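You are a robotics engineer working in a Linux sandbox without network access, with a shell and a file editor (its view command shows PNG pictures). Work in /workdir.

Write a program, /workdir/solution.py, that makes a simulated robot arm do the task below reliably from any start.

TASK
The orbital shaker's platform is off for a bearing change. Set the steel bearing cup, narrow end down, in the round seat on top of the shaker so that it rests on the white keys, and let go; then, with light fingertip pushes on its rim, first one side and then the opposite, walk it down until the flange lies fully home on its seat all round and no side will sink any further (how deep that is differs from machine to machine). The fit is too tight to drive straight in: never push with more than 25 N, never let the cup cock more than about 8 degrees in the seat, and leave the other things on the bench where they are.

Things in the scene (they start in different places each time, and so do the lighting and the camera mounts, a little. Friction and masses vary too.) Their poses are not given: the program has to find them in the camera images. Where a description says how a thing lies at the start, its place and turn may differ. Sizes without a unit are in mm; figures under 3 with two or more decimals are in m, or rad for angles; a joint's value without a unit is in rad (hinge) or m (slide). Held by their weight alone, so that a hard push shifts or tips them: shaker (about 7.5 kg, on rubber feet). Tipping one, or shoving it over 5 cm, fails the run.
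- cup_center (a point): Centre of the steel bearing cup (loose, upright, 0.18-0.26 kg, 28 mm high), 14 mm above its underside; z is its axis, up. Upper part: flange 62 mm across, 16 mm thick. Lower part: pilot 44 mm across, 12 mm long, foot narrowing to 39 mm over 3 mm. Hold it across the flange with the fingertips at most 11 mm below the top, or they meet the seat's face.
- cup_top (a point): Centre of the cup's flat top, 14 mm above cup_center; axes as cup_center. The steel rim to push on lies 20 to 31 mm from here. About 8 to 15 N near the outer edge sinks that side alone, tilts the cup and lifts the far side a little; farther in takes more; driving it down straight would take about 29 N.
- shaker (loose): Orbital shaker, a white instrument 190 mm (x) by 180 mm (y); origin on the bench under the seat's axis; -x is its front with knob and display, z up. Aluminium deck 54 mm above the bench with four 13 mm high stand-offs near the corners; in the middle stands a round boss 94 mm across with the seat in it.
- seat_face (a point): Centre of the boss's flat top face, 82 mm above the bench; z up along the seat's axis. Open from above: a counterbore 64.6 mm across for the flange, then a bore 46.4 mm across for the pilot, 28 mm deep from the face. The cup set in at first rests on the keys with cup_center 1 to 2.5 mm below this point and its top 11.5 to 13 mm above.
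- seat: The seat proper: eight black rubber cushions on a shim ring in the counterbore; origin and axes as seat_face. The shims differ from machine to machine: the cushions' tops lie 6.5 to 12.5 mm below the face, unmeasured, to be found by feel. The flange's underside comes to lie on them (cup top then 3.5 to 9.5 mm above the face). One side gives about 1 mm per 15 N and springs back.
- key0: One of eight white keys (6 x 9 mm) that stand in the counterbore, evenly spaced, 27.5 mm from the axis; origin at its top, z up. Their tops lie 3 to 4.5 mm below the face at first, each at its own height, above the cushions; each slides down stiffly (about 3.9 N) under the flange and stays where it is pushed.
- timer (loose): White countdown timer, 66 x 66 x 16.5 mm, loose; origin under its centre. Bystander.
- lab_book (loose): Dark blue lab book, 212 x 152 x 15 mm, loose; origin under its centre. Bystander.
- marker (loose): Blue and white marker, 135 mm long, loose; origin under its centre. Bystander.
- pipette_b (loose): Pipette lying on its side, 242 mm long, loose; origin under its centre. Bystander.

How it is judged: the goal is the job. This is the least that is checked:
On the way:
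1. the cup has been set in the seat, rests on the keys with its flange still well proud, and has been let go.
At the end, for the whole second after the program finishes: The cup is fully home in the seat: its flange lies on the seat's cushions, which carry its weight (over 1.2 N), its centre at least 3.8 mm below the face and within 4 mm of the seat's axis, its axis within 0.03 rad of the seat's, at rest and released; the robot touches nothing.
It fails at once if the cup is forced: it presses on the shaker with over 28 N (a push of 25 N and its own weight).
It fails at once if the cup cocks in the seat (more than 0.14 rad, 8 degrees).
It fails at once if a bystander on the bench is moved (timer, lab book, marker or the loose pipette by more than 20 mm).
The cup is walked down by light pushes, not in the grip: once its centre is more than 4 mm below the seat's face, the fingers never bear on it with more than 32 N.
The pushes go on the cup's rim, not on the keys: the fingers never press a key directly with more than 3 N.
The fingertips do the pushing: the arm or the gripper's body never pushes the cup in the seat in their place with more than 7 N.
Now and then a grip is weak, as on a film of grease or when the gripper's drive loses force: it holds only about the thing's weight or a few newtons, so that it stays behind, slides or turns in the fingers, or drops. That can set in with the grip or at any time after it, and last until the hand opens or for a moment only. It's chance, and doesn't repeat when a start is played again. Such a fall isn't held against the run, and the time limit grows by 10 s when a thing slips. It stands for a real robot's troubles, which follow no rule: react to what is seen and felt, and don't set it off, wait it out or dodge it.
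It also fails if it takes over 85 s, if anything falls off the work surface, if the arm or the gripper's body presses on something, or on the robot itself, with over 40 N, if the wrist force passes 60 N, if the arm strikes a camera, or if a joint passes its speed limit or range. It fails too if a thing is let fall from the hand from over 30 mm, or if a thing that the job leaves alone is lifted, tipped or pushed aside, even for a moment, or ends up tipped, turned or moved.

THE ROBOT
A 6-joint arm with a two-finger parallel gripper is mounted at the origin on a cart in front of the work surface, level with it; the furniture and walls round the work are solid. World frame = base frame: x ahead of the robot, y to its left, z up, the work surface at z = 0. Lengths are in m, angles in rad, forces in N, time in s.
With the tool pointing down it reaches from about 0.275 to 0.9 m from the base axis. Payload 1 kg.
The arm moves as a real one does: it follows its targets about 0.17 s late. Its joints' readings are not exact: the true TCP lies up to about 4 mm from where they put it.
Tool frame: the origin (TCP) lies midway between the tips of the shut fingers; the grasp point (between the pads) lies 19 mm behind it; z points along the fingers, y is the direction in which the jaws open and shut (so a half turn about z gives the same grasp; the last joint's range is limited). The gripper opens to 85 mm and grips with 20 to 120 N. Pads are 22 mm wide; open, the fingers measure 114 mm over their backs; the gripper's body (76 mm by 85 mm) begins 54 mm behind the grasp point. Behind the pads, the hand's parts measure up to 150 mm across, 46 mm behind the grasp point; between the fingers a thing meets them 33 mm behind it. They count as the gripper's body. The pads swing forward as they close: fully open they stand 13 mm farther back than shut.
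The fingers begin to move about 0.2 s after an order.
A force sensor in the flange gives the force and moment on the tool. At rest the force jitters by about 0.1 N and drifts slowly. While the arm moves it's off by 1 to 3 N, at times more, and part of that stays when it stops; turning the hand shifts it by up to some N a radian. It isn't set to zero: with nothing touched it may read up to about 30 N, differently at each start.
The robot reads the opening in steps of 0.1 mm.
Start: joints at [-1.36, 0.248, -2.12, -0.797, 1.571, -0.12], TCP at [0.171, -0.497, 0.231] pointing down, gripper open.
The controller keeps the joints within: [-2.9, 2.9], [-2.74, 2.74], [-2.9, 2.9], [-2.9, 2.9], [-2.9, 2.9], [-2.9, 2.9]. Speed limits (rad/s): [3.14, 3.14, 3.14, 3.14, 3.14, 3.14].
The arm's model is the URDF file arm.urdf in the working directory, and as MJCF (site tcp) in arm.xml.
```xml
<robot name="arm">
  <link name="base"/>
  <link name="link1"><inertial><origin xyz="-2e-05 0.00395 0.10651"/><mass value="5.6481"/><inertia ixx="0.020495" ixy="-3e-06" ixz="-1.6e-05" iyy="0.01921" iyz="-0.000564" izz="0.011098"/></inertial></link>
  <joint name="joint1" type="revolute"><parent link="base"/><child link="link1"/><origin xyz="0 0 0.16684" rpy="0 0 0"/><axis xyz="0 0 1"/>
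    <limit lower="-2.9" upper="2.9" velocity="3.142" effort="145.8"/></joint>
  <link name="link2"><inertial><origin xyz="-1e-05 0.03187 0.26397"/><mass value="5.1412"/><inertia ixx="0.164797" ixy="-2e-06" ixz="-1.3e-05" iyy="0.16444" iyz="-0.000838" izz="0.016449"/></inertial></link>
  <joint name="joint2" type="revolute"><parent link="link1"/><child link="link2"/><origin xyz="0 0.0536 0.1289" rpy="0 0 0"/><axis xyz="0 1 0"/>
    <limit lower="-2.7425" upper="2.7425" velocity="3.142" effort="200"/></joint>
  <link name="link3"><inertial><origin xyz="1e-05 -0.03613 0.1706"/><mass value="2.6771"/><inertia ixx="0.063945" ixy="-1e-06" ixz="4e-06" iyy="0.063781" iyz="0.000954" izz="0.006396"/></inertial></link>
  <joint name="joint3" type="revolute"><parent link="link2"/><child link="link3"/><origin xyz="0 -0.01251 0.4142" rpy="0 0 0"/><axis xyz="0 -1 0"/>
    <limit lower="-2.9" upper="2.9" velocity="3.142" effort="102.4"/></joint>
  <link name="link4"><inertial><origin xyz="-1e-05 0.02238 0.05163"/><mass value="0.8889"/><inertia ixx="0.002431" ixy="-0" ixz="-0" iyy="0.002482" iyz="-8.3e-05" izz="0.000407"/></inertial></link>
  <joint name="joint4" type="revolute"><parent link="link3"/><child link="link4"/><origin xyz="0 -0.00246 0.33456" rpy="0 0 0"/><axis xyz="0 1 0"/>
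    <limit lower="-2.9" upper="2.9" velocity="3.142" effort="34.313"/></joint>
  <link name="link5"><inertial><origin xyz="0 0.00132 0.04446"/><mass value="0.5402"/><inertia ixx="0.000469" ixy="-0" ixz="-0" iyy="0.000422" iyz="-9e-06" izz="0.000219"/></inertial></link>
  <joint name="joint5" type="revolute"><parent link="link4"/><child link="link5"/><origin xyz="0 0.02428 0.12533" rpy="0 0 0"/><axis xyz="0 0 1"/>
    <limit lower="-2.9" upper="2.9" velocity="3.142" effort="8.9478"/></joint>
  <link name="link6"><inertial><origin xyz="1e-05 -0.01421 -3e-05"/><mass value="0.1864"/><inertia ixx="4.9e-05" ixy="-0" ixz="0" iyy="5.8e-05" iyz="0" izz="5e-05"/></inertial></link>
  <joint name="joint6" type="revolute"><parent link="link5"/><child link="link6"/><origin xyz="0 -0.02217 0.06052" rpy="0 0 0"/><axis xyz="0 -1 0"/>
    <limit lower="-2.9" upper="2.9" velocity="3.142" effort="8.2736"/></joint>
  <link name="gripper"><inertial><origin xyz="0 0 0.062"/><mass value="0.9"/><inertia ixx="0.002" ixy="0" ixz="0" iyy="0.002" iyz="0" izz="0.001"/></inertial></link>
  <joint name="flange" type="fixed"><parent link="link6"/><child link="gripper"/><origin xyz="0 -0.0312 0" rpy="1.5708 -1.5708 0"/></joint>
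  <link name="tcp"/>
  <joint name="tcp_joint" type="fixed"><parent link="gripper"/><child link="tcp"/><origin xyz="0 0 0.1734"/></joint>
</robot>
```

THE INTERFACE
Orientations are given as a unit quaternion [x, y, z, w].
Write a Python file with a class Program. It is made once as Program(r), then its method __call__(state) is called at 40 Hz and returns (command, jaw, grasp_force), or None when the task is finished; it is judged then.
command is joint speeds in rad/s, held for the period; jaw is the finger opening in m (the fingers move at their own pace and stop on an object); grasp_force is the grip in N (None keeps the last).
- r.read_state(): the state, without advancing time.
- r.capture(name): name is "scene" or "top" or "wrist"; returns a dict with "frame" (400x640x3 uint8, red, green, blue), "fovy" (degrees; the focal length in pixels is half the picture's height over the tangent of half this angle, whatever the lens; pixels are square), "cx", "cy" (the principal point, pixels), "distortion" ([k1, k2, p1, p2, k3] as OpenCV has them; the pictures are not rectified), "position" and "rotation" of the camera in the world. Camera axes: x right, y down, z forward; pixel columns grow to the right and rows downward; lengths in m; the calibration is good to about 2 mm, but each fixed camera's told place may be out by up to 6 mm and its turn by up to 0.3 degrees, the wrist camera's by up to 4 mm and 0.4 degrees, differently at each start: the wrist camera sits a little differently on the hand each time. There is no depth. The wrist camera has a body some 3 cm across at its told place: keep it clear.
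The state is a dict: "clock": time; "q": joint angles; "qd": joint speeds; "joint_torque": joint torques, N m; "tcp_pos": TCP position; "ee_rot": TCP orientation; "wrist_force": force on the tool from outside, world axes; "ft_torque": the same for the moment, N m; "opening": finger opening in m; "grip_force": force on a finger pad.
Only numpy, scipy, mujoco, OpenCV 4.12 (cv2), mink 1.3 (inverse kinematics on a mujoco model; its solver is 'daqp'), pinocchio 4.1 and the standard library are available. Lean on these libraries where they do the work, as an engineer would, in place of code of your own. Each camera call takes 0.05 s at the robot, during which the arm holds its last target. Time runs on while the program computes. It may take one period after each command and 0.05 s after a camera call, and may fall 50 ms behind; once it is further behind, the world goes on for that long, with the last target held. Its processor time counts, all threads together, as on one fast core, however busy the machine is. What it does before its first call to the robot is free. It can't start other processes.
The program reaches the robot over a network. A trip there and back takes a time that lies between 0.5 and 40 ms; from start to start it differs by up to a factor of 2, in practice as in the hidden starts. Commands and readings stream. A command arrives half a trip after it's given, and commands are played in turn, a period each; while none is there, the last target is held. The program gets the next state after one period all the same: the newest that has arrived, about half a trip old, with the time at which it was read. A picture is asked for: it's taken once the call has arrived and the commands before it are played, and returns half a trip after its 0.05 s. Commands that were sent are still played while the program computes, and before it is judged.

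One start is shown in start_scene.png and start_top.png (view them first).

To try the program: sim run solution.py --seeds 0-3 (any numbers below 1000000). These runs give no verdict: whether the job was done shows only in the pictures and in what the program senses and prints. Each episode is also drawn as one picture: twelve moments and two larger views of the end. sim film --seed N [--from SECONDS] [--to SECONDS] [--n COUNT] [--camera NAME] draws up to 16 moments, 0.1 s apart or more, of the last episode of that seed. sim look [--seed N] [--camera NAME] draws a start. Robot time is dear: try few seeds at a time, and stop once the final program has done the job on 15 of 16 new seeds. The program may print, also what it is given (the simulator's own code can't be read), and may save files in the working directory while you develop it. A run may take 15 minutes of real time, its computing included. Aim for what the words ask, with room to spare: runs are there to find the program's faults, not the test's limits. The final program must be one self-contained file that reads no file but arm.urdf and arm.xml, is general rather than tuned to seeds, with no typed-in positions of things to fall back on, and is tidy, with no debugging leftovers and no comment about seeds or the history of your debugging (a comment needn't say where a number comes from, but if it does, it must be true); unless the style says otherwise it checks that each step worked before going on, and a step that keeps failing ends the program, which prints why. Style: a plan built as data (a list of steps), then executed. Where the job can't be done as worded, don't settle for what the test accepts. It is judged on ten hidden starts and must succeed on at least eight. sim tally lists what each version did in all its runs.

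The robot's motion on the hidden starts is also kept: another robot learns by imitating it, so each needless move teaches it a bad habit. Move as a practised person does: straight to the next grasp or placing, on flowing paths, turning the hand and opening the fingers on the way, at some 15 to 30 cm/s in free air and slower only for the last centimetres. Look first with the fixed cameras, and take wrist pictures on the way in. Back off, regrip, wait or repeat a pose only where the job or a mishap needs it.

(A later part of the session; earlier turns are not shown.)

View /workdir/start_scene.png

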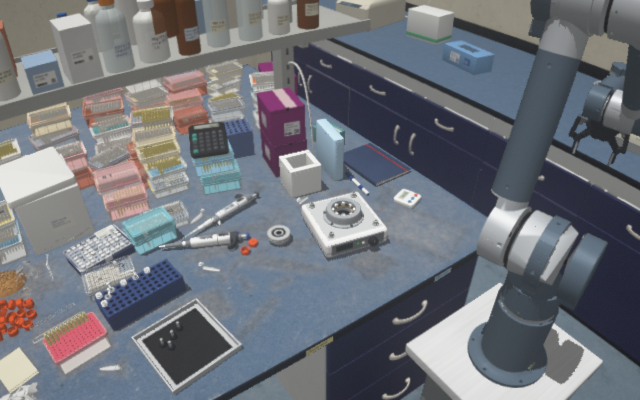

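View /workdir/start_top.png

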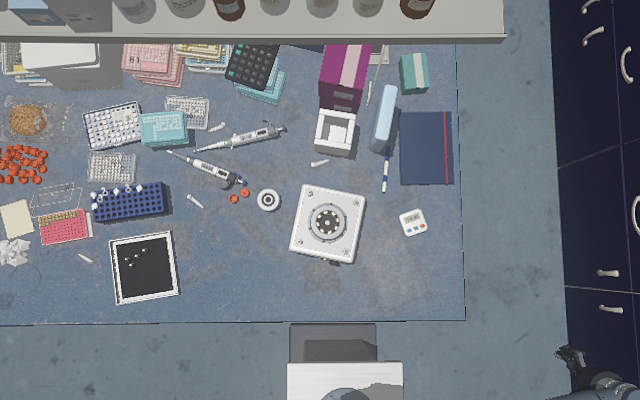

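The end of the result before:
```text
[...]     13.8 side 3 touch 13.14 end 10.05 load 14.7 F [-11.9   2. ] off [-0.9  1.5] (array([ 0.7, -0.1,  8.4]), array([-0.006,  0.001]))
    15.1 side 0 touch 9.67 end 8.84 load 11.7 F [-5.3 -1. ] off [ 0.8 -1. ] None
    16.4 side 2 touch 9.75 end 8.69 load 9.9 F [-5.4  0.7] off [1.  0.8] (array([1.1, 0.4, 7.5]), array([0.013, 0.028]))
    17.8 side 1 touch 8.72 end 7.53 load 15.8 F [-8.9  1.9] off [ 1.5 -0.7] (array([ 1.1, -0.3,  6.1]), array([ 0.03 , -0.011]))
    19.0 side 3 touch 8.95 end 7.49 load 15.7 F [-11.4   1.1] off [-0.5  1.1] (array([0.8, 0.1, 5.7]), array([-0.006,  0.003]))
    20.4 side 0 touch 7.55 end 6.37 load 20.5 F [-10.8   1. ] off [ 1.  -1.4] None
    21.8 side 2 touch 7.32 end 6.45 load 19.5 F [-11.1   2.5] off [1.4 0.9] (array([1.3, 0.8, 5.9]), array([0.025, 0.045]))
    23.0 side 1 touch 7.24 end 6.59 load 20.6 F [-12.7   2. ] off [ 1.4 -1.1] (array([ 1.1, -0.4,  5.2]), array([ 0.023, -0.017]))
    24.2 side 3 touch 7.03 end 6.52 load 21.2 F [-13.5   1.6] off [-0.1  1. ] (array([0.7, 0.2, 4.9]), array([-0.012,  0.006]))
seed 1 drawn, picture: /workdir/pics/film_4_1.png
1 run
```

```bash
cd /workdir; cat > tr.py <<'E'
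import pickle,glob,sys
from solution import *
np.set_printoptions(precision=1,suppress=True,linewidth=190,floatmode='fixed',sign=' ')
log,pics,notes,ce,tc=pickle.load(open(sorted(glob.glob('d/run*'))[int(sys.argv[1])],'rb'))
for k in map(int,sys.argv[2:]):
    side,t0,t1,spot,zero,seat=notes[k];print('push',k,'side',side,'yaw',log[t0][4])
    o=at_height(spot,seat[2]);zt=log[t0][0]['ft_torque']
    for i in range(t0-10,t1+12):
        st,p,q,tg,yaw=log[i];R=Rotation.from_quat(st['ee_rot']).as_matrix()
        print(i-t0,f"{st['clock']:.2f}",(p-o)/MM,(st['tcp_pos']-o)/MM,st['wrist_force']-zero,(st['ft_torque']-zt)*10,(st['q']-tg)*1e3,R[:2,2]*1e3,st['opening'])
F=np.array([l[0]['wrist_force'] for l in log]);F-=F[0];i=np.linalg.norm(F,axis=1).argmax();print(log[i][0]['clock'],F[i])
E
python tr.py -1 0 1 3 10
```

View /workdir/pics/film_4_1.png

```text
push 0 side 0 yaw -2.1060700748850554
-10 8.83 [  3.5   5.9  22.6] [ 11.4  17.5  23.0] [ 0.9  1.3  0.3] [ 0.3  0.2 -0.0] [ 57.2   7.9  38.4  27.7   0.3  52.8] [ 2.8 -0.2] 0.0
-9 8.86 [  2.2   3.8  22.4] [  8.8  14.2  22.2] [ 0.3  0.6  0.6] [ 0.0  0.2  0.1] [ 49.8   4.7  33.1  27.8   0.0  46.0] [ 0.5 -0.1] 0.0
-8 8.88 [  1.2   2.0  21.9] [  6.1  10.7  21.4] [-0.3  0.0 -1.2] [-0.3  0.6 -0.0] [41.5 -1.4 27.6 31.0 -0.4 38.8] [-2.0 -0.1] 0.0
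-7 8.91 [  0.4   0.7  21.0] [  3.7   7.5  21.0] [-1.8 -0.1 -2.2] [-0.6  1.1  0.0] [ 31.5 -13.9  21.8  39.3  -0.7  29.8] [-3.6 -0.0] 0.0
-6 8.93 [  0.1   0.2  19.7] [  1.9   4.6  20.8] [-1.5  0.8 -2.0] [-0.7  0.9  0.1] [ 17.5 -27.3  13.8  44.9  -0.7  16.6] [-3.8  0.0] 0.0
-5 8.96 [  0.0   0.0  18.5] [  0.7   2.2  20.9] [-1.3  0.9 -0.7] [-0.6  0.8 -0.1] [  7.0 -29.9   7.4  40.1  -0.7   6.9] [-2.9 -0.1] 0.0
-4 8.98 [  0.0   0.0  17.6] [-0.0  0.2 20.9] [-0.6  0.4 -0.8] [-0.8  0.8 -0.0] [  1.0 -29.1   3.7  34.1  -0.8   1.7] [-1.4 -0.5] 0.0
-3 9.01 [  0.0   0.0  17.0] [-0.3 -1.4 20.9] [-1.1 -0.3 -0.6] [-1.2  1.2  0.0] [ -2.6 -26.4   1.1  26.1  -1.2  -1.0] [ 1.0 -1.5] 0.0
-2 9.03 [  0.0   0.0  16.9] [ 0.0 -2.0 20.6] [-0.2 -0.4  0.5] [-1.0  0.7  0.0] [ -4.0 -13.6  -0.7   9.1  -0.9  -2.2] [ 3.6 -1.7] 0.0
-1 9.06 [  0.0   0.0  16.6] [ 0.4 -2.0 19.6] [ 1.2  0.6  0.1] [-0.4  0.1  0.1] [ -4.1 -14.1  -0.2   9.4  -0.3  -2.6] [ 4.3 -1.3] 0.0
0 9.08 [  0.0   0.0  16.3] [ 0.2 -1.7 18.3] [ 1.1  0.8 -0.5] [ 0.0  0.0  0.0] [ -3.8 -10.9  -0.1   7.6   0.1  -2.6] [ 3.1 -0.6] 0.0
1 9.11 [  0.0   0.0  16.0] [-0.4 -1.7 17.0] [-0.2  0.6 -0.9] [ 0.0  0.5  0.0] [-3.9 -9.0 -0.5  7.7 -0.1 -2.6] [ 0.7 -0.2] 0.0
2 9.13 [  0.0   0.0  15.7] [-0.8 -1.8 16.3] [-0.9  0.6 -0.8] [-0.3  1.0  0.0] [-4.1 -8.5 -0.7  8.6 -0.5 -2.6] [-0.9 -0.3] 0.0
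3 9.16 [  0.0   0.0  15.4] [-0.6 -1.7 16.1] [-0.3  0.6 -0.0] [-0.4  0.8  0.2] [-4.0 -8.6 -0.3  8.8 -0.3 -2.6] [-0.5 -0.2] 0.0
4 9.18 [  0.0   0.0  15.1] [-0.1 -1.7 16.2] [ 0.7  1.2  0.4] [-0.1  0.2  0.0] [-3.8 -9.0  0.3  8.3  0.0 -2.6] [ 0.9 -0.2] 0.0
5 9.21 [  0.0   0.0  14.8] [ 0.2 -1.8 16.2] [ 0.3  0.9  0.9] [-0.4  0.2 -0.0] [-3.8 -9.4  0.4  7.9 -0.2 -2.3] [ 1.8 -0.6] 0.0
6 9.23 [  0.0   0.0  14.5] [ 0.1 -1.8 15.9] [ 0.3  1.0  0.6] [-0.5  0.5  0.0] [-3.7 -9.6  0.3  8.1 -0.4 -2.0] [ 1.7 -0.8] 0.0
7 9.26 [  0.0   0.0  14.2] [-0.0 -1.6 15.5] [-0.1  1.3  0.2] [-0.2  0.7  0.1] [-3.5 -9.7  0.2  8.6 -0.2 -1.7] [ 1.2 -0.5] 0.0
8 9.28 [  0.0   0.0  13.9] [-0.0 -1.4 15.2] [ 0.0  1.8 -0.3] [-0.0  0.4  0.0] [-3.1 -9.7  0.4  9.0 -0.1 -1.5] [ 0.9 -0.3] 0.0
9 9.31 [  0.0   0.0  13.6] [ 0.1 -1.4 15.0] [-2.4  2.0  4.0] [ 0.6  5.8  0.0] [-2.9 -9.8  0.4  8.8 -0.5 -1.4] [ 1.3 -0.8] 0.0
10 9.33 [  0.0   0.0  13.3] [ 0.1 -1.4 15.0] [-4.0  1.7  6.1] [ 0.6  8.1  0.1] [ -2.7 -10.4   0.2   8.4  -0.8  -1.3] [ 1.9 -1.3] 0.0
11 9.36 [  0.0   0.0  13.0] [ 0.2 -1.5 14.9] [-5.5  1.1  7.7] [-0.1 10.8  0.2] [ -2.4 -10.8   0.1   8.1  -1.7  -1.2] [ 2.3 -2.3] 0.0
12 9.38 [  0.0   0.0  12.7] [ 0.2 -1.6 14.6] [-6.7  0.8  8.2] [-0.7 12.8  0.2] [ -2.2 -10.9   0.2   8.2  -2.4  -1.2] [ 2.3 -3.0] 0.0
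13 9.41 [  0.0   0.0  12.4] [ 0.2 -1.7 14.3] [-6.2  0.7  8.4] [-1.5 12.2  0.3] [ -2.2 -10.9   0.1   8.2  -3.0  -1.1] [ 2.1 -3.6] 0.0
14 9.43 [  0.0   0.0  12.1] [ 0.2 -1.9 14.1] [-6.5  0.1  9.1] [-1.9 13.5  0.1] [ -2.2 -11.0   0.2   8.3  -3.7  -1.1] [ 2.1 -4.2] 0.0
15 9.46 [  0.0   0.0  11.8] [ 0.2 -2.0 13.9] [-7.6  0.2 11.1] [-1.6 16.0  0.4] [ -2.2 -11.2   0.1   7.9  -4.0  -1.2] [ 2.5 -4.7] 0.0
16 9.48 [  0.0   0.0  11.5] [ 0.3 -2.0 13.8] [-8.4  0.2 12.7] [-1.7 17.5  0.4] [ -2.1 -11.6  -0.1   7.5  -4.4  -1.2] [ 2.9 -5.2] 0.0
17 9.51 [  0.0   0.0  11.2] [ 0.3 -2.2 13.6] [-8.8 -0.2 13.1] [-2.2 18.1  0.5] [ -2.1 -11.8  -0.3   7.3  -4.9  -1.2] [ 3.1 -5.8] 0.0
18 9.53 [  0.0   0.0  10.9] [ 0.3 -2.3 13.3] [-9.1 -0.3 13.2] [-2.6 18.2  0.3] [ -2.2 -11.9  -0.3   7.2  -5.5  -1.2] [ 3.1 -6.3] 0.0
19 9.56 [  0.0   0.0  10.6] [ 0.3 -2.5 13.1] [-8.5 -0.4 14.0] [-3.1 18.4  0.5] [ -2.3 -11.9  -0.3   7.1  -6.0  -1.3] [ 3.2 -6.9] 0.0
20 9.58 [  0.0   0.0  10.3] [ 0.3 -2.6 12.9] [-9.3 -0.4 14.3] [-3.7 19.0  0.4] [ -2.3 -12.0  -0.3   7.0  -6.6  -1.3] [ 3.2 -7.5] 0.0
21 9.61 [  0.0   0.0  10.0] [ 0.3 -2.8 12.6] [-9.5 -0.8 14.5] [-4.3 19.3  0.4] [ -2.3 -12.1  -0.3   6.9  -7.3  -1.3] [ 3.3 -8.2] 0.0
22 9.63 [ 0.0  0.0  9.7] [ 0.3 -2.9 12.4] [-9.4 -1.2 14.6] [-4.6 19.8  0.4] [ -2.4 -12.2  -0.3   6.8  -7.8  -1.3] [ 3.3 -8.7] 0.0
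23 9.66 [ 0.0  0.0  9.4] [ 0.3 -3.1 12.1] [-9.7 -1.9 15.1] [-5.3 19.8  0.6] [ -2.5 -12.2  -0.3   6.7  -8.4  -1.3] [ 3.3 -9.3] 0.0
24 9.68 [ 0.0  0.0  9.1] [ 0.3 -3.2 11.8] [-9.3 -1.9 15.0] [-5.7 20.0  0.4] [ -2.5 -12.3  -0.3   6.6  -8.8  -1.3] [ 3.4 -9.8] 0.0
25 9.71 [ 0.0  0.0  8.8] [ 0.4 -3.3 11.6] [-9.4 -1.6 15.4] [-5.8 20.2  0.4] [ -2.5 -12.3  -0.2   6.6  -9.1  -1.4] [  3.4 -10.1] 0.0
26 9.73 [ 0.0  0.0  8.8] [ 0.3 -3.4 11.3] [-9.7 -1.9 15.6] [-6.3 20.6  0.4] [-2.5 -4.9 -0.8 -1.4 -9.4 -1.4] [  3.3 -10.4] 0.0
27 9.81 [ 0.0  0.0  9.0] [ 0.2 -3.5 10.3] [-10.4  -2.6  15.9] [-6.7 21.0  0.4] [ -2.6   2.0  -1.4  -8.6 -10.1  -1.4] [  2.9 -11.0] 0.0
28 9.83 [ 0.0  0.0  9.5] [ 0.1 -3.6 10.1] [-10.4  -2.5  15.7] [-6.8 21.1  0.3] [ -2.9   9.0  -2.0 -16.2 -10.2  -1.7] [  2.8 -11.1] 0.0
29 9.86 [  0.1   0.1  10.3] [ 0.1 -3.6  9.9] [-10.2  -2.6  15.2] [-7.1 20.2  0.3] [ -4.0  18.6  -3.3 -26.7 -10.2  -2.8] [  2.4 -11.0] 0.0
30 9.88 [  0.3   0.4  11.5] [ 0.1 -3.6  9.9] [-9.9 -2.7 13.8] [-7.0 19.9  0.4] [ -7.1  29.9  -6.0 -40.6 -10.2  -5.8] [  2.3 -10.9] 0.0
31 9.91 [  0.7   1.1  13.0] [ 0.1 -3.5  9.9] [-9.5 -2.7 12.6] [-7.3 18.7  0.3] [-13.2  41.1 -10.9 -56.7 -10.2 -12.0] [  2.4 -11.0] 0.0
32 9.93 [  1.4   2.4  14.7] [ 0.0 -3.5 10.0] [-7.5 -2.6 10.2] [-7.8 15.2  0.3] [-22.7  48.6 -17.6 -70.6 -10.0 -21.0] [  2.1 -10.7] 0.0
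33 9.96 [  2.5   4.3  16.3] [-0.1 -3.3 10.2] [-3.7 -4.2  3.7] [-8.7  6.5  0.0] [-34.3  50.6 -24.9 -78.5  -9.4 -31.7] [ 0.9 -9.8] 0.0
34 9.98 [  4.0   6.8  17.8] [ 0.0 -1.7 10.9] [ 0.6 -0.1 -0.2] [-2.1 -0.1  0.1] [-46.2  48.0 -32.6 -81.7  -3.7 -42.7] [ 0.3 -3.9] -0.0
35 10.01 [  5.8   9.8  19.1] [-0.4 -0.1 11.8] [ 0.2  0.0 -0.7] [-1.2  0.4  0.1] [-56.5  41.8 -41.1 -81.2  -3.0 -53.5] [-2.3 -2.6] -0.0
36 10.03 [  7.9  13.3  20.2] [-0.5  1.9 13.0] [-0.8  0.8 -1.1] [ 0.2  1.5  0.1] [-66.7  33.4 -49.7 -79.0  -2.0 -63.5] [-4.5 -1.1] 0.0
37 10.06 [ 10.3  17.4  21.1] [  0.3   3.7  14.7] [-0.8  0.1 -0.3] [-1.2  1.7 -0.0] [-76.3  24.1 -57.2 -76.6  -3.1 -72.7] [-5.2 -2.1] 0.0
38 10.08 [ 12.9  21.7  21.8] [  2.3   6.3  16.6] [ 0.8 -0.3 -0.3] [-0.8  1.0  0.1] [-83.8  14.6 -62.6 -73.7  -2.6 -79.8] [-4.0 -1.8] 0.0
push 1 side 2 yaw -2.1060700748850554
-10 10.23 [-5.4 -9.1 22.5] [-14.0 -22.6  22.6] [-0.8 -1.1 -0.1] [ 0.1  0.3 -0.1] [-62.4 -15.8 -52.0 -36.6  -1.7 -60.3] [ 0.1 -1.7] 0.0
-9 10.26 [-3.8 -6.4 22.3] [-11.0 -17.9  23.2] [-0.1 -1.1  0.4] [ 0.1  0.5 -0.0] [-53.0 -17.8 -45.6 -29.5  -1.4 -51.7] [ 1.6 -1.6] 0.0
-8 10.28 [-2.4 -4.1 21.9] [ -8.1 -13.5  23.8] [ 0.7 -1.3 -0.1] [ 0.3  0.2 -0.0] [-43.5 -19.8 -38.2 -22.3  -1.1 -43.0] [ 3.7 -1.5] 0.0
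-7 10.31 [-1.3 -2.3 21.4] [-5.4 -9.7 24.0] [ 1.4 -0.8 -0.4] [ 0.7 -0.1 -0.1] [-34.6 -22.3 -30.7 -13.6  -0.8 -34.8] [ 5.1 -1.4] 0.0
-6 10.33 [-0.5 -0.9 20.5] [-3.5 -6.5 23.8] [ 0.4 -1.0 -1.1] [ 0.2 -0.1 -0.1] [-25.8 -27.6 -22.8  -0.4  -1.0 -26.3] [ 5.1 -1.5] 0.0
-5 10.36 [-0.1 -0.2 19.3] [-2.2 -3.8 23.3] [ 0.2 -0.7 -0.8] [ 0.3  0.2  0.1] [-14.3 -33.2 -12.5  16.3  -1.1 -14.9] [ 4.3 -1.5] 0.0
-4 10.38 [-0.0 -0.0 18.3] [-1.0 -1.5 22.7] [-0.4 -0.5 -0.9] [ 0.3  0.2  0.0] [ -4.5 -31.3  -4.3  23.3  -1.0  -5.4] [ 3.6 -1.3] 0.0
-3 10.41 [-0.0 -0.0 17.4] [-0.0  0.2 22.0] [-0.5 -0.6 -0.8] [ 0.2  0.2  0.0] [  0.7 -26.8  -0.1  23.1  -0.8  -0.5] [ 3.5 -1.1] 0.0
-2 10.43 [  0.0   0.0  16.9] [  0.6   1.5  21.0] [-0.0  0.3  0.9] [ 0.6 -0.4 -0.1] [  3.4 -20.8   2.2  20.4  -0.4   1.9] [ 2.6 -0.7] 0.0
-1 10.46 [  0.0   0.0  16.6] [  0.5   1.9  19.3] [ 0.6  0.3 -0.1] [ 0.5 -0.3  0.1] [  4.4 -13.6   3.0  16.6  -0.4   2.8] [-0.1 -0.4] 0.0
0 10.48 [  0.0   0.0  16.3] [-0.3  1.8 17.3] [ 0.4 -0.6 -0.7] [ 0.0  0.0  0.0] [ 4.1 -9.9  2.5 15.7 -0.8  3.0] [-3.3 -0.6] 0.0
1 10.51 [  0.0   0.0  16.0] [-0.6  1.9 16.0] [-0.0  0.3 -0.7] [ 2.0 -0.2 -0.0] [ 3.5 -7.0  2.1 13.6  0.9  3.0] [-4.3  1.3] 0.0
2 10.53 [  0.0   0.0  15.7] [-0.4  1.7 15.3] [-1.1 -0.5 -1.5] [ 0.2  1.3 -0.1] [ 3.8 -5.6  2.6 12.6 -0.4  3.0] [-4.4 -0.1] -0.0
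3 10.56 [  0.0   0.0  15.4] [-0.3  1.9 15.1] [-1.8 -0.3 -0.9] [ 0.6  2.2 -0.1] [ 4.0 -5.5  2.6 11.8 -0.2  3.0] [-3.7  0.1] -0.0
4 10.58 [  0.0   0.0  15.1] [-0.1  1.8 15.1] [-2.6  0.1  0.3] [ 0.8  3.6 -0.2] [ 3.9 -5.9  2.3 11.0 -0.2  3.1] [-2.8  0.1] -0.0
5 10.61 [  0.0   0.0  14.8] [  0.2   1.7  15.1] [-1.5 -0.2 -0.7] [ 0.6  2.2 -0.0] [ 3.7 -6.4  2.5 10.5 -0.2  2.5] [-1.7 -0.1] -0.0
6 10.63 [  0.0   0.0  14.5] [  0.7   1.4  15.2] [-1.3 -0.6 -0.9] [ 0.3  1.6  0.0] [ 3.3 -6.7  3.0 10.0 -0.4  2.1] [-0.3 -0.4] -0.0
7 10.66 [  0.0   0.0  14.2] [  1.0   1.2  15.2] [-1.5 -0.6  0.1] [ 0.4  1.4 -0.0] [ 2.8 -7.1  3.2  9.5 -0.3  1.7] [ 0.8 -0.4] -0.0
8 10.68 [  0.0   0.0  13.9] [  1.0   1.2  15.2] [-1.9 -0.5  0.3] [ 1.3  1.7 -0.1] [ 2.6 -7.6  3.0  9.1  0.2  1.4] [ 1.4  0.1] -0.0
9 10.71 [  0.0   0.0  13.6] [  1.1   1.2  15.1] [-2.2  0.2  2.1] [ 1.8  3.1 -0.1] [ 2.5 -7.9  2.7  8.6  0.7  1.2] [ 2.1  0.5] -0.0
10 10.73 [  0.0   0.0  13.3] [  1.1   1.3  15.0] [-3.1  0.5  3.7] [ 2.7  5.1  0.1] [ 2.3 -8.4  2.4  8.1  1.1  1.1] [ 2.8  0.8] -0.0
11 10.76 [  0.0   0.0  13.0] [  1.2   1.3  14.9] [-3.8  0.9  4.2] [ 3.5  5.4 -0.2] [ 2.2 -8.9  2.1  7.7  1.6  0.9] [ 3.4  1.3] -0.0
12 10.78 [  0.0   0.0  12.7] [  1.3   1.3  14.8] [-4.2  2.0  6.6] [ 4.2  7.4 -0.2] [ 2.1 -9.1  2.0  7.2  2.0  0.9] [ 4.0  1.7] -0.0
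13 10.81 [  0.0   0.0  12.4] [  1.4   1.4  14.7] [-4.9  1.6  7.8] [ 4.7  8.5 -0.3] [ 2.0 -9.5  1.8  6.8  2.3  0.8] [ 4.7  1.9] 0.0
14 10.83 [  0.0   0.0  12.1] [  1.4   1.3  14.6] [-4.8  1.8  7.9] [ 4.7  8.5 -0.2] [ 2.0 -9.8  1.7  6.5  2.3  0.8] [ 5.1  1.9] 0.0
15 10.86 [  0.0   0.0  11.8] [  1.5   1.4  14.4] [-4.5  2.1  8.6] [ 5.0  8.5 -0.3] [ 1.9 -9.9  1.7  6.3  2.6  0.8] [ 5.5  2.1] 0.0
16 10.88 [  0.0   0.0  11.5] [  1.6   1.4  14.1] [-4.1  1.8  8.6] [ 5.3  8.2 -0.1] [  1.9 -10.0   1.8   6.2   2.9   0.8] [ 5.8  2.4] 0.0
17 10.91 [  0.0   0.0  11.2] [  1.7   1.5  13.9] [-4.1  2.1  8.8] [ 5.3  8.2 -0.2] [  1.9 -10.1   1.9   6.0   3.1   0.7] [ 6.2  2.6] 0.0
18 10.93 [  0.0   0.0  10.9] [  1.8   1.5  13.8] [-4.4  2.0  8.9] [ 5.5  8.0 -0.1] [  1.9 -10.2   1.9   5.8   3.3   0.7] [ 6.6  2.7] 0.0
19 10.96 [  0.0   0.0  10.6] [  1.9   1.6  13.5] [-4.2  2.6  9.5] [ 5.8  8.1 -0.2] [  1.9 -10.3   2.0   5.6   3.6   0.7] [ 6.9  3.0] 0.0
20 10.98 [  0.0   0.0  10.3] [  2.1   1.7  13.3] [-4.3  2.4  9.7] [ 6.4  8.1 -0.2] [  2.0 -10.3   2.1   5.4   4.0   0.8] [ 7.3  3.4] 0.0
21 11.01 [  0.0   0.0  10.0] [  2.2   1.8  13.1] [-4.5  2.6  9.6] [ 6.9  8.2 -0.2] [  2.0 -10.4   2.2   5.2   4.4   0.8] [ 7.7  3.8] 0.0
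22 11.03 [ 0.0  0.0  9.7] [  2.3   1.9  12.9] [-4.4  3.1 10.3] [ 7.2  8.4 -0.4] [  2.1 -10.5   2.2   5.0   4.9   0.8] [ 8.0  4.2] 0.0
23 11.06 [ 0.0  0.0  9.4] [  2.4   2.0  12.7] [-4.8  3.4 10.6] [ 7.8  8.6 -0.2] [  2.1 -10.6   2.3   4.9   5.4   0.8] [ 8.4  4.7] 0.0
24 11.08 [ 0.0  0.0  9.1] [  2.5   2.1  12.5] [-5.1  3.7 11.6] [ 8.2  8.9 -0.3] [  2.1 -10.7   2.3   4.6   5.9   0.8] [ 8.8  5.1] 0.0
25 11.11 [ 0.0  0.0  8.8] [  2.6   2.3  12.3] [-4.9  3.9 11.6] [ 8.7  9.3 -0.3] [  2.2 -10.8   2.3   4.4   6.3   0.8] [ 9.2  5.5] 0.0
26 11.13 [ 0.0  0.0  8.5] [  2.7   2.4  12.1] [-5.2  4.1 12.0] [ 9.1  9.7 -0.5] [  2.2 -10.9   2.4   4.2   6.7   0.9] [ 9.6  5.9] 0.0
27 11.16 [ 0.0  0.0  8.2] [  2.8   2.5  11.9] [-5.3  4.1 12.3] [ 9.5 10.4 -0.3] [  2.3 -11.1   2.4   4.0   7.1   0.9] [ 10.0   6.3] 0.0
28 11.18 [ 0.0  0.0  7.9] [  2.8   2.6  11.7] [-5.6  4.3 13.4] [10.0 10.6 -0.3] [  2.3 -11.2   2.4   3.8   7.5   0.9] [ 10.4   6.7] 0.0
29 11.21 [ 0.0 -0.0  7.9] [  2.9   2.7  11.5] [-6.2  4.3 14.5] [10.4 11.7 -0.3] [ 2.4 -4.7  2.0 -3.5  7.9  0.9] [ 10.8   7.0] 0.0
30 11.28 [ 0.0 -0.0  8.1] [  3.2   2.9  11.0] [-6.9  4.7 16.3] [11.6 13.3 -0.4] [  2.5   0.9   1.6 -10.6   9.0   1.1] [ 12.0   8.0] 0.0
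31 11.31 [ 0.0 -0.0  8.6] [  3.3   3.0  10.8] [-7.2  5.1 16.6] [11.9 13.4 -0.4] [  2.7   7.0   1.2 -17.4   9.2   1.2] [ 12.3   8.2] 0.0
32 11.33 [ 0.0 -0.1  9.4] [  3.3   3.0  10.7] [-7.0  5.3 16.9] [12.0 13.3 -0.4] [  3.5  15.4   0.5 -26.4   9.4   2.0] [ 12.3   8.4] 0.0
33 11.36 [ 0.1 -0.4 10.6] [  3.3   3.0  10.7] [-6.2  5.0 15.4] [11.9 12.1 -0.5] [  5.5  25.9  -0.6 -38.1   9.4   4.1] [ 12.2   8.4] 0.0
34 11.38 [ 0.2 -1.0 12.2] [  3.3   3.0  10.8] [-5.9  4.9 15.0] [11.6 11.6 -0.3] [ 10.3  37.4  -2.6 -51.5   9.3   8.8] [ 12.3   8.3] 0.0
35 11.41 [ 0.4 -2.2 14.1] [  3.2   3.0  10.8] [-4.6  4.8 12.3] [11.4  9.0 -0.4] [ 18.3  46.8  -5.1 -63.2   9.3  16.7] [ 12.0   8.4] 0.0
36 11.43 [ 0.8 -4.2 16.0] [  3.0   2.9  11.0] [-1.5  4.3  6.3] [10.7  1.2 -0.2] [ 29.1  51.0  -7.8 -68.8   9.2  27.0] [ 10.7   8.4] 0.0
37 11.46 [ 1.3 -6.9 17.6] [  2.5   2.4  11.6] [ 1.3  4.0  3.4] [ 9.2 -2.9 -0.0] [ 41.0  49.6 -10.7 -67.9   8.3  38.4] [ 8.3  7.7] -0.0
38 11.48 [  1.9 -10.3  19.0] [  1.9   1.3  12.6] [ 1.0  3.1  2.7] [ 7.0 -2.5 -0.1] [ 52.7  43.6 -14.3 -63.3   6.8  49.6] [ 5.9  6.3] -0.0
39 11.51 [  2.7 -14.3  20.0] [ 1.0 -0.3 14.0] [ 0.7  3.3  0.0] [ 5.0 -0.8  0.0] [ 62.6  34.3 -18.1 -55.3   5.4  59.0] [ 3.4  5.2] -0.0
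40 11.53 [  3.4 -18.5  20.7] [-0.1 -3.6 15.1] [-1.8 -2.5 -1.7] [-1.1  1.1 -0.0] [ 68.9  24.1 -21.4 -44.5   0.2  65.0] [-0.9  0.2] 0.0
41 11.56 [  4.2 -22.8  21.1] [-0.5 -6.3 16.2] [-2.3  0.8 -1.8] [ 1.1  1.2 -0.1] [ 71.2  14.7 -23.5 -34.5   1.6  67.5] [-3.6  2.0] 0.0
push 3 side 3 yaw -2.1060700748850554
-10 13.04 [ 8.3 -4.9 21.1] [ 20.5 -12.5  21.0] [-0.5 -0.4  0.2] [ 0.1  0.8 -0.2] [-26.6  14.1  77.6  65.2  -0.4 -26.1] [-1.7 -0.1] 0.0
-9 13.07 [ 5.7 -3.4 20.9] [15.9 -9.8 21.1] [-0.2 -0.5 -0.5] [ 0.2  0.8 -0.2] [-23.0   7.8  66.2  60.4  -0.3 -22.8] [-2.0 -0.0] 0.0
-8 13.09 [ 3.6 -2.1 20.6] [11.6 -7.3 21.0] [-0.3  1.4 -1.0] [ 0.3  0.8 -0.2] [-19.2   1.1  54.7  56.0  -0.2 -19.3] [-2.4  0.1] 0.0
-7 13.12 [ 1.8 -1.1 20.0] [ 7.8 -5.1 20.8] [-0.6  0.7 -0.4] [ 0.2  1.1 -0.1] [-15.4  -7.3  44.2  54.7  -0.2 -15.9] [-3.2  0.2] 0.0
-6 13.14 [ 0.6 -0.4 19.0] [ 4.5 -3.2 20.4] [-0.6  0.9 -0.1] [ 0.3  1.2 -0.1] [-11.0 -20.3  32.5  56.6  -0.2 -11.7] [-3.8  0.3] 0.0
-5 13.17 [ 0.1 -0.1 17.8] [ 1.9 -1.6 20.0] [-0.8  0.3 -0.1] [ 0.3  1.1 -0.1] [ -5.3 -31.5  17.6  53.1  -0.2  -6.2] [-4.0  0.3] 0.0
-4 13.19 [ 0.0 -0.0 16.7] [-0.0 -0.4 19.7] [-1.0 -0.1 -1.4] [ 0.3  1.2 -0.2] [ -1.4 -32.5   6.7  42.9  -0.2  -2.3] [-3.7  0.3] 0.0
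-3 13.22 [ 0.0 -0.0 15.9] [-1.3  0.4 19.6] [-0.2 -0.9 -0.3] [ 0.1  1.5 -0.2] [  0.8 -31.0   0.5  33.5  -0.3  -0.3] [-2.0 -0.1] 0.0
-2 13.24 [  0.0   0.0  15.5] [-1.5  1.0 19.5] [-0.4 -0.0  0.1] [ 0.4  1.4 -0.2] [  2.0 -23.9  -3.1  19.9  -0.2   0.7] [ 0.9 -0.3] 0.0
-1 13.27 [  0.0   0.0  15.2] [-1.2  1.2 18.9] [ 0.6  0.9  0.2] [ 0.5  0.7 -0.1] [  2.5 -18.9  -3.8  12.1   0.0   1.1] [ 2.9 -0.3] 0.0
0 13.29 [  0.0   0.0  14.9] [-0.8  0.9 17.6] [ 1.3  0.1 -0.6] [ 0.0  0.0  0.0] [  2.1 -14.9  -3.1   8.9  -0.3   1.1] [ 2.8 -0.6] 0.0
1 13.32 [  0.0   0.0  14.6] [-1.0  0.6 16.2] [ 1.7 -0.8 -1.2] [-0.9 -0.1 -0.3] [  1.5 -11.6  -2.8   7.7  -0.9   1.2] [ 1.0 -1.1] 0.0
2 13.34 [  0.0   0.0  14.3] [-1.7  0.7 15.1] [ 1.0 -1.6 -1.8] [-0.6  0.4 -0.2] [ 1.7 -9.9 -3.3  7.9 -0.8  1.2] [-1.4 -0.6] 0.0
3 13.37 [  0.0   0.0  14.0] [-2.1  1.2 14.3] [ 0.0 -0.1 -1.2] [ 0.1  1.0 -0.0] [ 2.3 -9.3 -3.6  8.6 -0.1  1.1] [-3.0  0.2] 0.0
4 13.39 [  0.0   0.0  13.7] [-2.0  1.2 13.9] [-0.8 -0.2 -0.3] [ 0.6  2.4 -0.1] [ 2.3 -9.1 -3.3  8.9 -0.1  1.1] [-3.1  0.3] -0.0
5 13.42 [  0.0   0.0  13.4] [-1.7  1.1 13.9] [-0.8 -0.9  1.0] [ 1.0  2.7 -0.1] [ 1.9 -9.3 -2.9  8.6  0.2  1.1] [-2.1  0.4] -0.0
6 13.44 [  0.0   0.0  13.1] [-1.5  1.0 13.8] [-1.7 -0.9  2.1] [ 0.8  4.3 -0.1] [ 1.9 -9.6 -2.6  8.4 -0.2  1.1] [-1.4  0.0] -0.0
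7 13.47 [  0.0   0.0  12.8] [-1.4  1.0 13.6] [-1.6 -0.6  2.5] [ 0.2  4.7 -0.1] [ 2.2 -9.9 -2.5  8.5 -0.4  1.1] [-1.2 -0.3] -0.0
8 13.49 [  0.0   0.0  12.5] [-1.3  1.0 13.4] [-2.5 -0.3  3.0] [ 0.8  5.8 -0.2] [  2.2 -10.1  -2.3   8.9  -0.2   1.1] [-1.1 -0.1] -0.0
9 13.52 [  0.0   0.0  12.2] [-1.2  1.1 13.1] [-4.1  0.3  5.9] [ 1.8  9.7 -0.1] [  2.0 -10.3  -2.2   9.0   0.1   1.2] [-1.0  0.3] -0.0
10 13.54 [  0.0   0.0  11.9] [-1.2  1.1 13.0] [-5.3  0.3  7.7] [ 1.8 12.3 -0.1] [  2.2 -10.7  -2.4   8.9  -0.1   1.2] [-0.6  0.0] -0.0
11 13.57 [  0.0   0.0  11.6] [-1.2  1.1 12.8] [-6.1  0.1  8.3] [ 1.6 14.0 -0.2] [  2.3 -11.0  -2.4   9.1  -0.3   1.1] [-0.5 -0.2] -0.0
12 13.59 [  0.0   0.0  11.3] [-1.3  1.1 12.5] [-6.7 -0.3  8.2] [ 2.2 15.0 -0.2] [  2.2 -11.1  -2.5   9.4  -0.1   1.0] [-0.8  0.0] -0.0
13 13.62 [  0.0   0.0  11.0] [-1.4  1.1 12.1] [-7.4  0.3  8.1] [ 2.6 15.6 -0.1] [  2.2 -11.0  -2.5   9.8   0.1   1.0] [-1.3  0.3] -0.0
14 13.64 [  0.0   0.0  10.7] [-1.4  1.1 11.8] [-8.2  0.4  9.8] [ 2.5 17.9 -0.2] [  2.3 -11.1  -2.5   9.9  -0.0   1.0] [-1.3  0.1] -0.0
15 13.67 [  0.0   0.0  10.4] [-1.4  1.2 11.6] [-9.0  0.6 11.5] [ 2.8 20.0 -0.2] [  2.3 -11.4  -2.7   9.8  -0.0   1.0] [-1.1  0.1] -0.0
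16 13.69 [  0.0   0.0  10.1] [-1.2  1.2 11.4] [-8.3  0.5 10.4] [ 2.9 17.6 -0.3] [  2.3 -11.6  -2.6   9.5   0.1   1.0] [-0.5  0.2] -0.0
17 13.72 [ 0.0  0.0  9.8] [-1.0  1.2 11.2] [-8.6  0.8 10.1] [ 2.9 17.3 -0.1] [  2.3 -11.6  -2.2   9.4   0.3   1.0] [-0.0  0.3] -0.0
18 13.74 [ 0.0  0.0  9.5] [-0.8  1.2 11.1] [-7.8  0.6 11.1] [ 3.2 17.3 -0.2] [  2.3 -11.6  -2.0   9.1   0.4   0.9] [ 0.6  0.4] -0.0
19 13.77 [ 0.0  0.0  9.2] [-0.8  1.2 10.9] [-9.0  1.2 12.2] [ 3.8 19.9 -0.1] [  2.3 -11.8  -2.1   8.9   0.6   1.0] [ 0.8  0.5] -0.0
20 13.79 [ 0.0  0.0  8.9] [-0.9  1.3 10.6] [-10.0   1.5  13.0] [ 4.2 21.8 -0.2] [  2.4 -12.0  -2.3   8.9   0.7   1.0] [ 0.9  0.6] -0.0
21 13.82 [ 0.0  0.0  8.6] [-0.9  1.4 10.3] [-10.7   1.6  14.1] [ 4.9 23.6 -0.3] [  2.5 -12.1  -2.4   9.0   1.1   1.0] [ 0.9  1.0] -0.0
22 13.84 [ 0.0 -0.0  8.7] [-0.9  1.5 10.1] [-11.9   2.0  14.7] [ 5.4 25.2 -0.2] [ 2.5 -4.5 -2.9  0.8  1.3  1.0] [ 0.9  1.2] -0.0
23 13.92 [ 0.0 -0.0  8.9] [-1.0  1.6  9.2] [-13.5   2.7  16.4] [ 6.2 27.8 -0.3] [ 2.6  2.5 -3.4 -6.4  1.6  1.1] [ 0.6  1.5] -0.0
24 13.94 [ 0.0 -0.0  9.3] [-1.0  1.6  8.9] [-13.7   2.8  16.5] [ 6.6 28.5 -0.2] [  2.9   9.8  -4.0 -14.0   1.8   1.4] [ 0.5  1.8] -0.0
25 13.97 [ 0.0 -0.1 10.1] [-1.0  1.7  8.7] [-13.8   3.0  16.5] [ 6.4 28.0 -0.2] [  4.1  19.6  -4.9 -24.5   1.9   2.5] [ 0.3  1.9] -0.0
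26 13.99 [ 0.1 -0.5 11.3] [-1.0  1.7  8.7] [-12.7   2.8  15.1] [ 6.7 27.3 -0.2] [  7.4  31.5  -6.4 -37.8   2.0   5.8] [ 0.1  2.0] -0.0
27 14.02 [ 0.3 -1.4 12.8] [-1.1  1.7  8.8] [-12.3   2.7  13.5] [ 6.4 25.6 -0.3] [ 14.1  43.2  -8.9 -52.0   2.0  12.5] [ 0.1  2.0] -0.0
28 14.04 [ 0.5 -2.9 14.5] [-1.1  1.7  8.8] [-10.3   2.5  11.1] [ 5.9 21.7 -0.3] [ 24.3  50.7 -11.8 -62.1   2.1  22.4] [-0.2  2.1] -0.0
29 14.07 [ 1.0 -5.1 16.0] [-0.9  1.4  9.2] [-1.1  1.5 -1.5] [ 2.4  1.4 -0.3] [ 36.3  52.3 -14.0 -65.2   1.2  33.9] [-1.0  1.3] -0.0
30 14.09 [ 1.5 -8.1 17.2] [-0.4  0.3 10.2] [ 1.3 -0.5 -1.9] [-0.3 -0.3 -0.3] [ 48.1  49.2 -15.5 -63.5  -0.4  45.6] [-1.3 -0.3] -0.0
31 14.12 [  2.2 -11.6  18.3] [-0.2 -0.7 11.6] [ 0.8 -0.2 -2.0] [ 0.4  0.3 -0.3] [ 59.5  42.0 -18.4 -58.8  -0.2  56.6] [-1.6  0.0] -0.0
32 14.14 [  2.9 -15.6  19.1] [-0.1 -2.0 13.4] [-0.5  0.9 -1.3] [ 0.9  1.1 -0.1] [ 69.2  32.1 -21.3 -51.7   0.4  65.3] [-1.6  0.6] 0.0
33 14.17 [  3.7 -19.8  19.6] [ 0.5 -4.2 15.3] [ 0.5  1.1  1.0] [ 1.2  0.7 -0.2] [ 75.4  21.8 -22.9 -44.0   0.4  70.7] [-0.7  0.5] 0.0
34 14.19 [  4.5 -24.0  19.9] [ 1.5 -7.5 17.1] [ 1.8  0.2  1.2] [ 1.1  0.5 -0.2] [ 77.1  12.4 -23.3 -36.3   0.5  72.3] [ 0.7  0.4] 0.0
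push 10 side 1 yaw -2.1060700748850554
-10 22.20 [-1.4  7.8 16.1] [-4.6 21.4 15.9] [ 0.2  0.7  0.6] [-0.3 -0.5  0.2] [ 55.7  -5.5 -19.2 -14.5   0.1  53.7] [ 0.9  0.0] 0.0
-9 22.23 [-0.9  5.1 15.9] [-3.4 16.7 16.5] [ 1.3  1.0  0.3] [-0.3 -0.7  0.2] [ 46.9  -8.8 -16.5  -9.4   0.3  45.8] [ 1.8  0.0] 0.0
-8 22.25 [-0.5  2.9 15.4] [-2.7 12.2 16.5] [ 1.3  0.8  0.0] [-0.8 -0.7  0.2] [ 37.9 -12.6 -13.7  -2.7  -0.1  37.7] [ 1.5 -0.3] 0.0
-7 22.27 [-0.2  1.2 14.7] [-2.3  8.1 16.3] [ 1.2  0.4 -0.7] [-0.8 -0.4 -0.1] [ 28.8 -19.7 -10.9   8.1  -0.1  29.5] [ 0.7 -0.2] 0.0
-6 22.30 [-0.1  0.3 13.4] [-1.8  4.6 16.4] [-0.2  0.4 -0.7] [-1.2  0.0 -0.1] [ 16.6 -29.8  -6.8  22.2  -0.5  18.1] [ 0.8 -0.6] 0.0
-5 22.32 [-0.0  0.1 12.3] [-1.0  1.8 16.7] [-0.4  0.5 -0.7] [-0.9 -0.1 -0.0] [  5.5 -32.4  -2.9  27.2  -0.3   7.4] [ 2.2 -0.6] 0.0
-4 22.35 [-0.0  0.0 11.3] [-0.1 -0.4 16.6] [-0.5  0.1  1.4] [-1.0 -0.8 -0.1] [ -0.4 -30.1  -0.4  26.3  -0.1   1.7] [ 3.3 -0.7] 0.0
-3 22.38 [-0.0  0.0 10.6] [ 0.2 -2.0 15.7] [ 0.2 -0.4  1.0] [-1.1 -1.0 -0.0] [ -3.8 -26.2   1.2  24.9  -0.3  -1.3] [ 2.4 -0.7] 0.0
-2 22.40 [  0.0   0.0  10.4] [-0.0 -2.8 14.1] [-0.3  0.4  0.2] [-1.2 -0.8  0.0] [ -5.5 -14.4   1.1  15.0  -0.5  -2.6] [ 0.4 -0.6] 0.0
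-1 22.43 [  0.0   0.0  10.1] [-0.6 -2.6 12.1] [ 0.1 -0.0 -1.2] [-0.9 -0.5 -0.0] [ -5.6 -12.3   0.8  15.2  -0.2  -3.0] [-2.1  0.2] 0.0
0 22.45 [ 0.0  0.0  9.8] [-1.2 -2.0 10.3] [-0.5  1.4 -1.6] [ 0.0  0.0  0.0] [-4.9 -8.9  0.3 13.7  0.6 -3.0] [-4.4  1.4] 0.0
1 22.48 [ 0.0  0.0  9.5] [-1.4 -1.7  9.1] [-0.2  2.4 -1.8] [ 0.6 -0.1  0.1] [-4.6 -6.8  0.2 12.9  1.0 -3.0] [-5.6  2.0] 0.0
2 22.50 [ 0.0  0.0  9.2] [-1.2 -2.1  8.8] [-1.1  1.0 -1.0] [-0.3 -0.1  0.1] [-5.0 -6.1  0.6 12.0  0.3 -3.0] [-5.1  1.2] 0.0
3 22.52 [ 0.0  0.0  8.9] [-0.6 -2.5  9.0] [-0.6  0.1 -0.0] [-0.8 -0.3  0.0] [-5.2 -6.4  1.1 10.7 -0.1 -3.0] [-3.2  0.4] 0.0
4 22.55 [ 0.0  0.0  8.6] [-0.0 -2.3  9.2] [-0.0  1.0 -0.2] [-0.4 -0.6 -0.0] [-4.8 -6.8  1.4  9.4  0.2 -2.9] [-1.1  0.4] 0.0
5 22.57 [ 0.0  0.0  8.3] [ 0.2 -1.9  9.2] [-0.1  2.4  0.2] [ 0.0 -0.5 -0.1] [-4.1 -7.3  1.4  8.8  0.6 -2.4] [-0.1  0.6] 0.0
6 22.60 [ 0.0  0.0  8.0] [ 0.2 -1.6  9.0] [-0.7  2.3  0.1] [ 0.1 -0.1 -0.0] [-3.6 -7.6  1.2  8.9  0.5 -2.1] [-0.0  0.5] 0.0
7 22.62 [ 0.0  0.0  7.7] [ 0.1 -1.5  8.7] [-1.2  1.3 -0.3] [-0.1 -0.1  0.1] [-3.3 -7.7  1.2  9.1  0.3 -1.8] [-0.2  0.4] 0.0
8 22.65 [ 0.0  0.0  7.4] [ 0.2 -1.4  8.5] [-1.0  1.1 -0.4] [-0.2 -0.3  0.0] [-3.0 -7.8  1.3  9.2  0.3 -1.5] [ 0.0  0.3] 0.0
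9 22.68 [ 0.0  0.0  7.1] [ 0.4 -1.3  8.3] [-0.3  1.4 -0.1] [-0.1 -0.4 -0.0] [-2.7 -8.0  1.5  9.0  0.4 -1.3] [ 0.5  0.3] 0.0
10 22.70 [ 0.0  0.0  6.8] [ 0.5 -1.1  8.1] [-0.6  1.2 -0.3] [-0.1 -0.5  0.1] [-2.3 -8.1  1.5  8.8  0.4 -1.2] [ 0.9  0.3] 0.0
11 22.73 [ 0.0  0.0  6.5] [ 0.6 -1.0  7.9] [-0.1  1.3 -0.4] [-0.1 -0.3  0.0] [-2.0 -8.2  1.6  8.7  0.4 -1.0] [ 1.1  0.2] 0.0
12 22.75 [ 0.0  0.0  6.2] [ 0.6 -0.9  7.6] [-0.1  1.4 -0.5] [-0.2 -0.4 -0.0] [-1.7 -8.2  1.6  8.7  0.4 -0.9] [ 1.2  0.2] 0.0
13 22.77 [ 0.0  0.0  5.9] [ 0.6 -0.8  7.3] [-0.3  1.8  1.1] [-0.3  0.5  0.2] [-1.5 -8.1  1.7  8.6  0.2 -0.8] [ 1.2 -0.0] 0.0
14 22.80 [ 0.0  0.0  5.6] [ 0.7 -0.9  7.2] [-2.8  1.5  3.7] [-0.2  4.7  0.1] [-1.4 -8.4  1.6  8.1 -0.3 -0.7] [ 1.8 -0.6] 0.0
15 22.82 [ 0.0  0.0  5.3] [ 0.8 -0.9  7.2] [-3.2  1.1  4.8] [-0.5  6.2  0.2] [-1.2 -8.9  1.5  7.8 -0.6 -0.7] [ 2.4 -1.0] 0.0
16 22.85 [ 0.0  0.0  5.0] [ 1.0 -0.9  7.0] [-4.1  1.0  6.3] [-0.8  8.3  0.1] [-1.1 -9.1  1.5  7.5 -1.0 -0.6] [ 2.8 -1.5] 0.0
17 22.88 [ 0.0  0.0  4.7] [ 1.1 -1.0  6.9] [-5.6  1.4  9.4] [-0.6 11.4  0.0] [-1.0 -9.3  1.5  7.2 -1.3 -0.6] [ 3.4 -2.0] 0.0
18 22.90 [ 0.0  0.0  4.4] [ 1.2 -1.0  6.8] [-6.7  1.4 11.1] [-0.3 13.8  0.1] [-0.9 -9.7  1.4  6.8 -1.6 -0.7] [ 3.9 -2.3] 0.0
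19 22.93 [ 0.0  0.0  4.1] [ 1.2 -1.0  6.8] [-7.9  1.5 13.2] [-0.2 16.5  0.1] [ -0.8 -10.1   1.2   6.4  -1.9  -0.7] [ 4.5 -2.7] 0.0
20 22.95 [ 0.0  0.0  3.8] [ 1.3 -1.1  6.7] [-9.4  2.0 16.2] [  0.4  19.4   0.1] [ -0.7 -10.5   1.0   5.9  -2.1  -0.7] [ 5.1 -3.0] 0.0
21 22.98 [ 0.0  0.0  3.5] [ 1.4 -1.1  6.6] [-11.0   1.7  17.8] [  0.6  22.3   0.2] [ -0.7 -11.0   0.7   5.4  -2.2  -0.7] [ 5.8 -3.2] 0.0
22 23.00 [-0.0  0.0  3.6] [ 1.4 -1.1  6.6] [-12.7   2.0  20.6] [  1.0  25.3   0.2] [-0.6 -5.0  0.2 -1.8 -2.3 -0.7] [ 6.5 -3.5] 0.0
23 23.07 [-0.0  0.0  3.8] [ 1.6 -1.1  6.4] [-16.5   3.1  26.9] [  1.9  32.9   0.3] [-0.5 -0.4 -0.8 -9.2 -2.7 -0.8] [ 8.3 -4.2] 0.0
24 23.10 [-0.0  0.0  4.2] [ 1.6 -1.1  6.4] [-17.3   2.9  28.0] [  2.1  34.3   0.2] [ -0.6   5.3  -0.9 -15.5  -2.8  -0.9] [ 8.7 -4.3] 0.0
25 23.12 [-0.1  0.1  5.0] [ 1.6 -1.1  6.3] [-17.3   2.7  28.4] [  2.1  34.3   0.3] [ -0.9  13.6   0.0 -23.1  -2.8  -1.3] [ 8.9 -4.4] 0.0
26 23.15 [-0.5  0.3  6.2] [ 1.6 -1.1  6.4] [-17.0   2.6  27.1] [  1.8  33.4   0.2] [ -2.0  24.4   3.4 -30.4  -2.8  -2.4] [ 8.8 -4.4] 0.0
27 23.18 [-1.2  0.7  7.7] [ 1.6 -1.1  6.4] [-16.5   2.6  27.1] [  1.8  33.2   0.1] [ -4.3  36.3  10.8 -34.9  -2.9  -4.6] [ 8.8 -4.4] 0.0
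28 23.20 [-2.5  1.5  9.4] [ 1.6 -1.1  6.4] [-13.7   2.4  22.2] [  1.0  28.0   0.3] [ -7.7  46.1  22.3 -32.9  -2.8  -8.0] [ 8.5 -4.3] 0.0
29 23.23 [-4.5  2.6 10.9] [ 1.3 -1.0  6.5] [-6.8  1.0 11.7] [-0.8 14.4  0.1] [-11.9  52.5  36.6 -23.7  -2.5 -11.8] [ 7.3 -3.8] 0.0
30 23.25 [-7.0  4.1 12.3] [ 1.0 -0.8  6.9] [-2.0  0.1  4.3] [-2.0  4.4  0.1] [-16.5  55.9  52.1  -9.8  -2.1 -15.8] [ 5.6 -3.1] 0.0
31 23.27 [-10.1   6.0  13.5] [ 0.2 -0.1  7.8] [ 0.8  0.9 -1.2] [-0.8 -1.4 -0.2] [-21.1  56.4  67.3   6.7  -0.4 -19.8] [ 4.1 -1.1] 0.0
32 23.30 [-13.6   8.1  14.4] [-1.4  0.7  9.2] [ 0.9  0.4 -0.5] [-1.3 -1.0  0.1] [-25.1  54.6  80.7  22.8  -1.0 -23.8] [ 3.2 -1.6] 0.0
33 23.32 [-17.6  10.4  15.2] [-3.4  2.2 11.0] [-0.7  1.3 -1.1] [ 0.1 -1.1 -0.0] [-28.8  50.5  92.1  38.0  -0.1 -27.4] [ 3.6 -0.7] 0.0
34 23.35 [-21.8  12.9  15.7] [-6.0  3.7 12.8] [-0.1 -0.3  0.9] [-1.1 -1.4 -0.0] [-31.5  44.5 100.0  51.2  -0.8 -30.1] [ 4.1 -1.5] 0.0
24.325 [-27.2   2.5  32.3]
```

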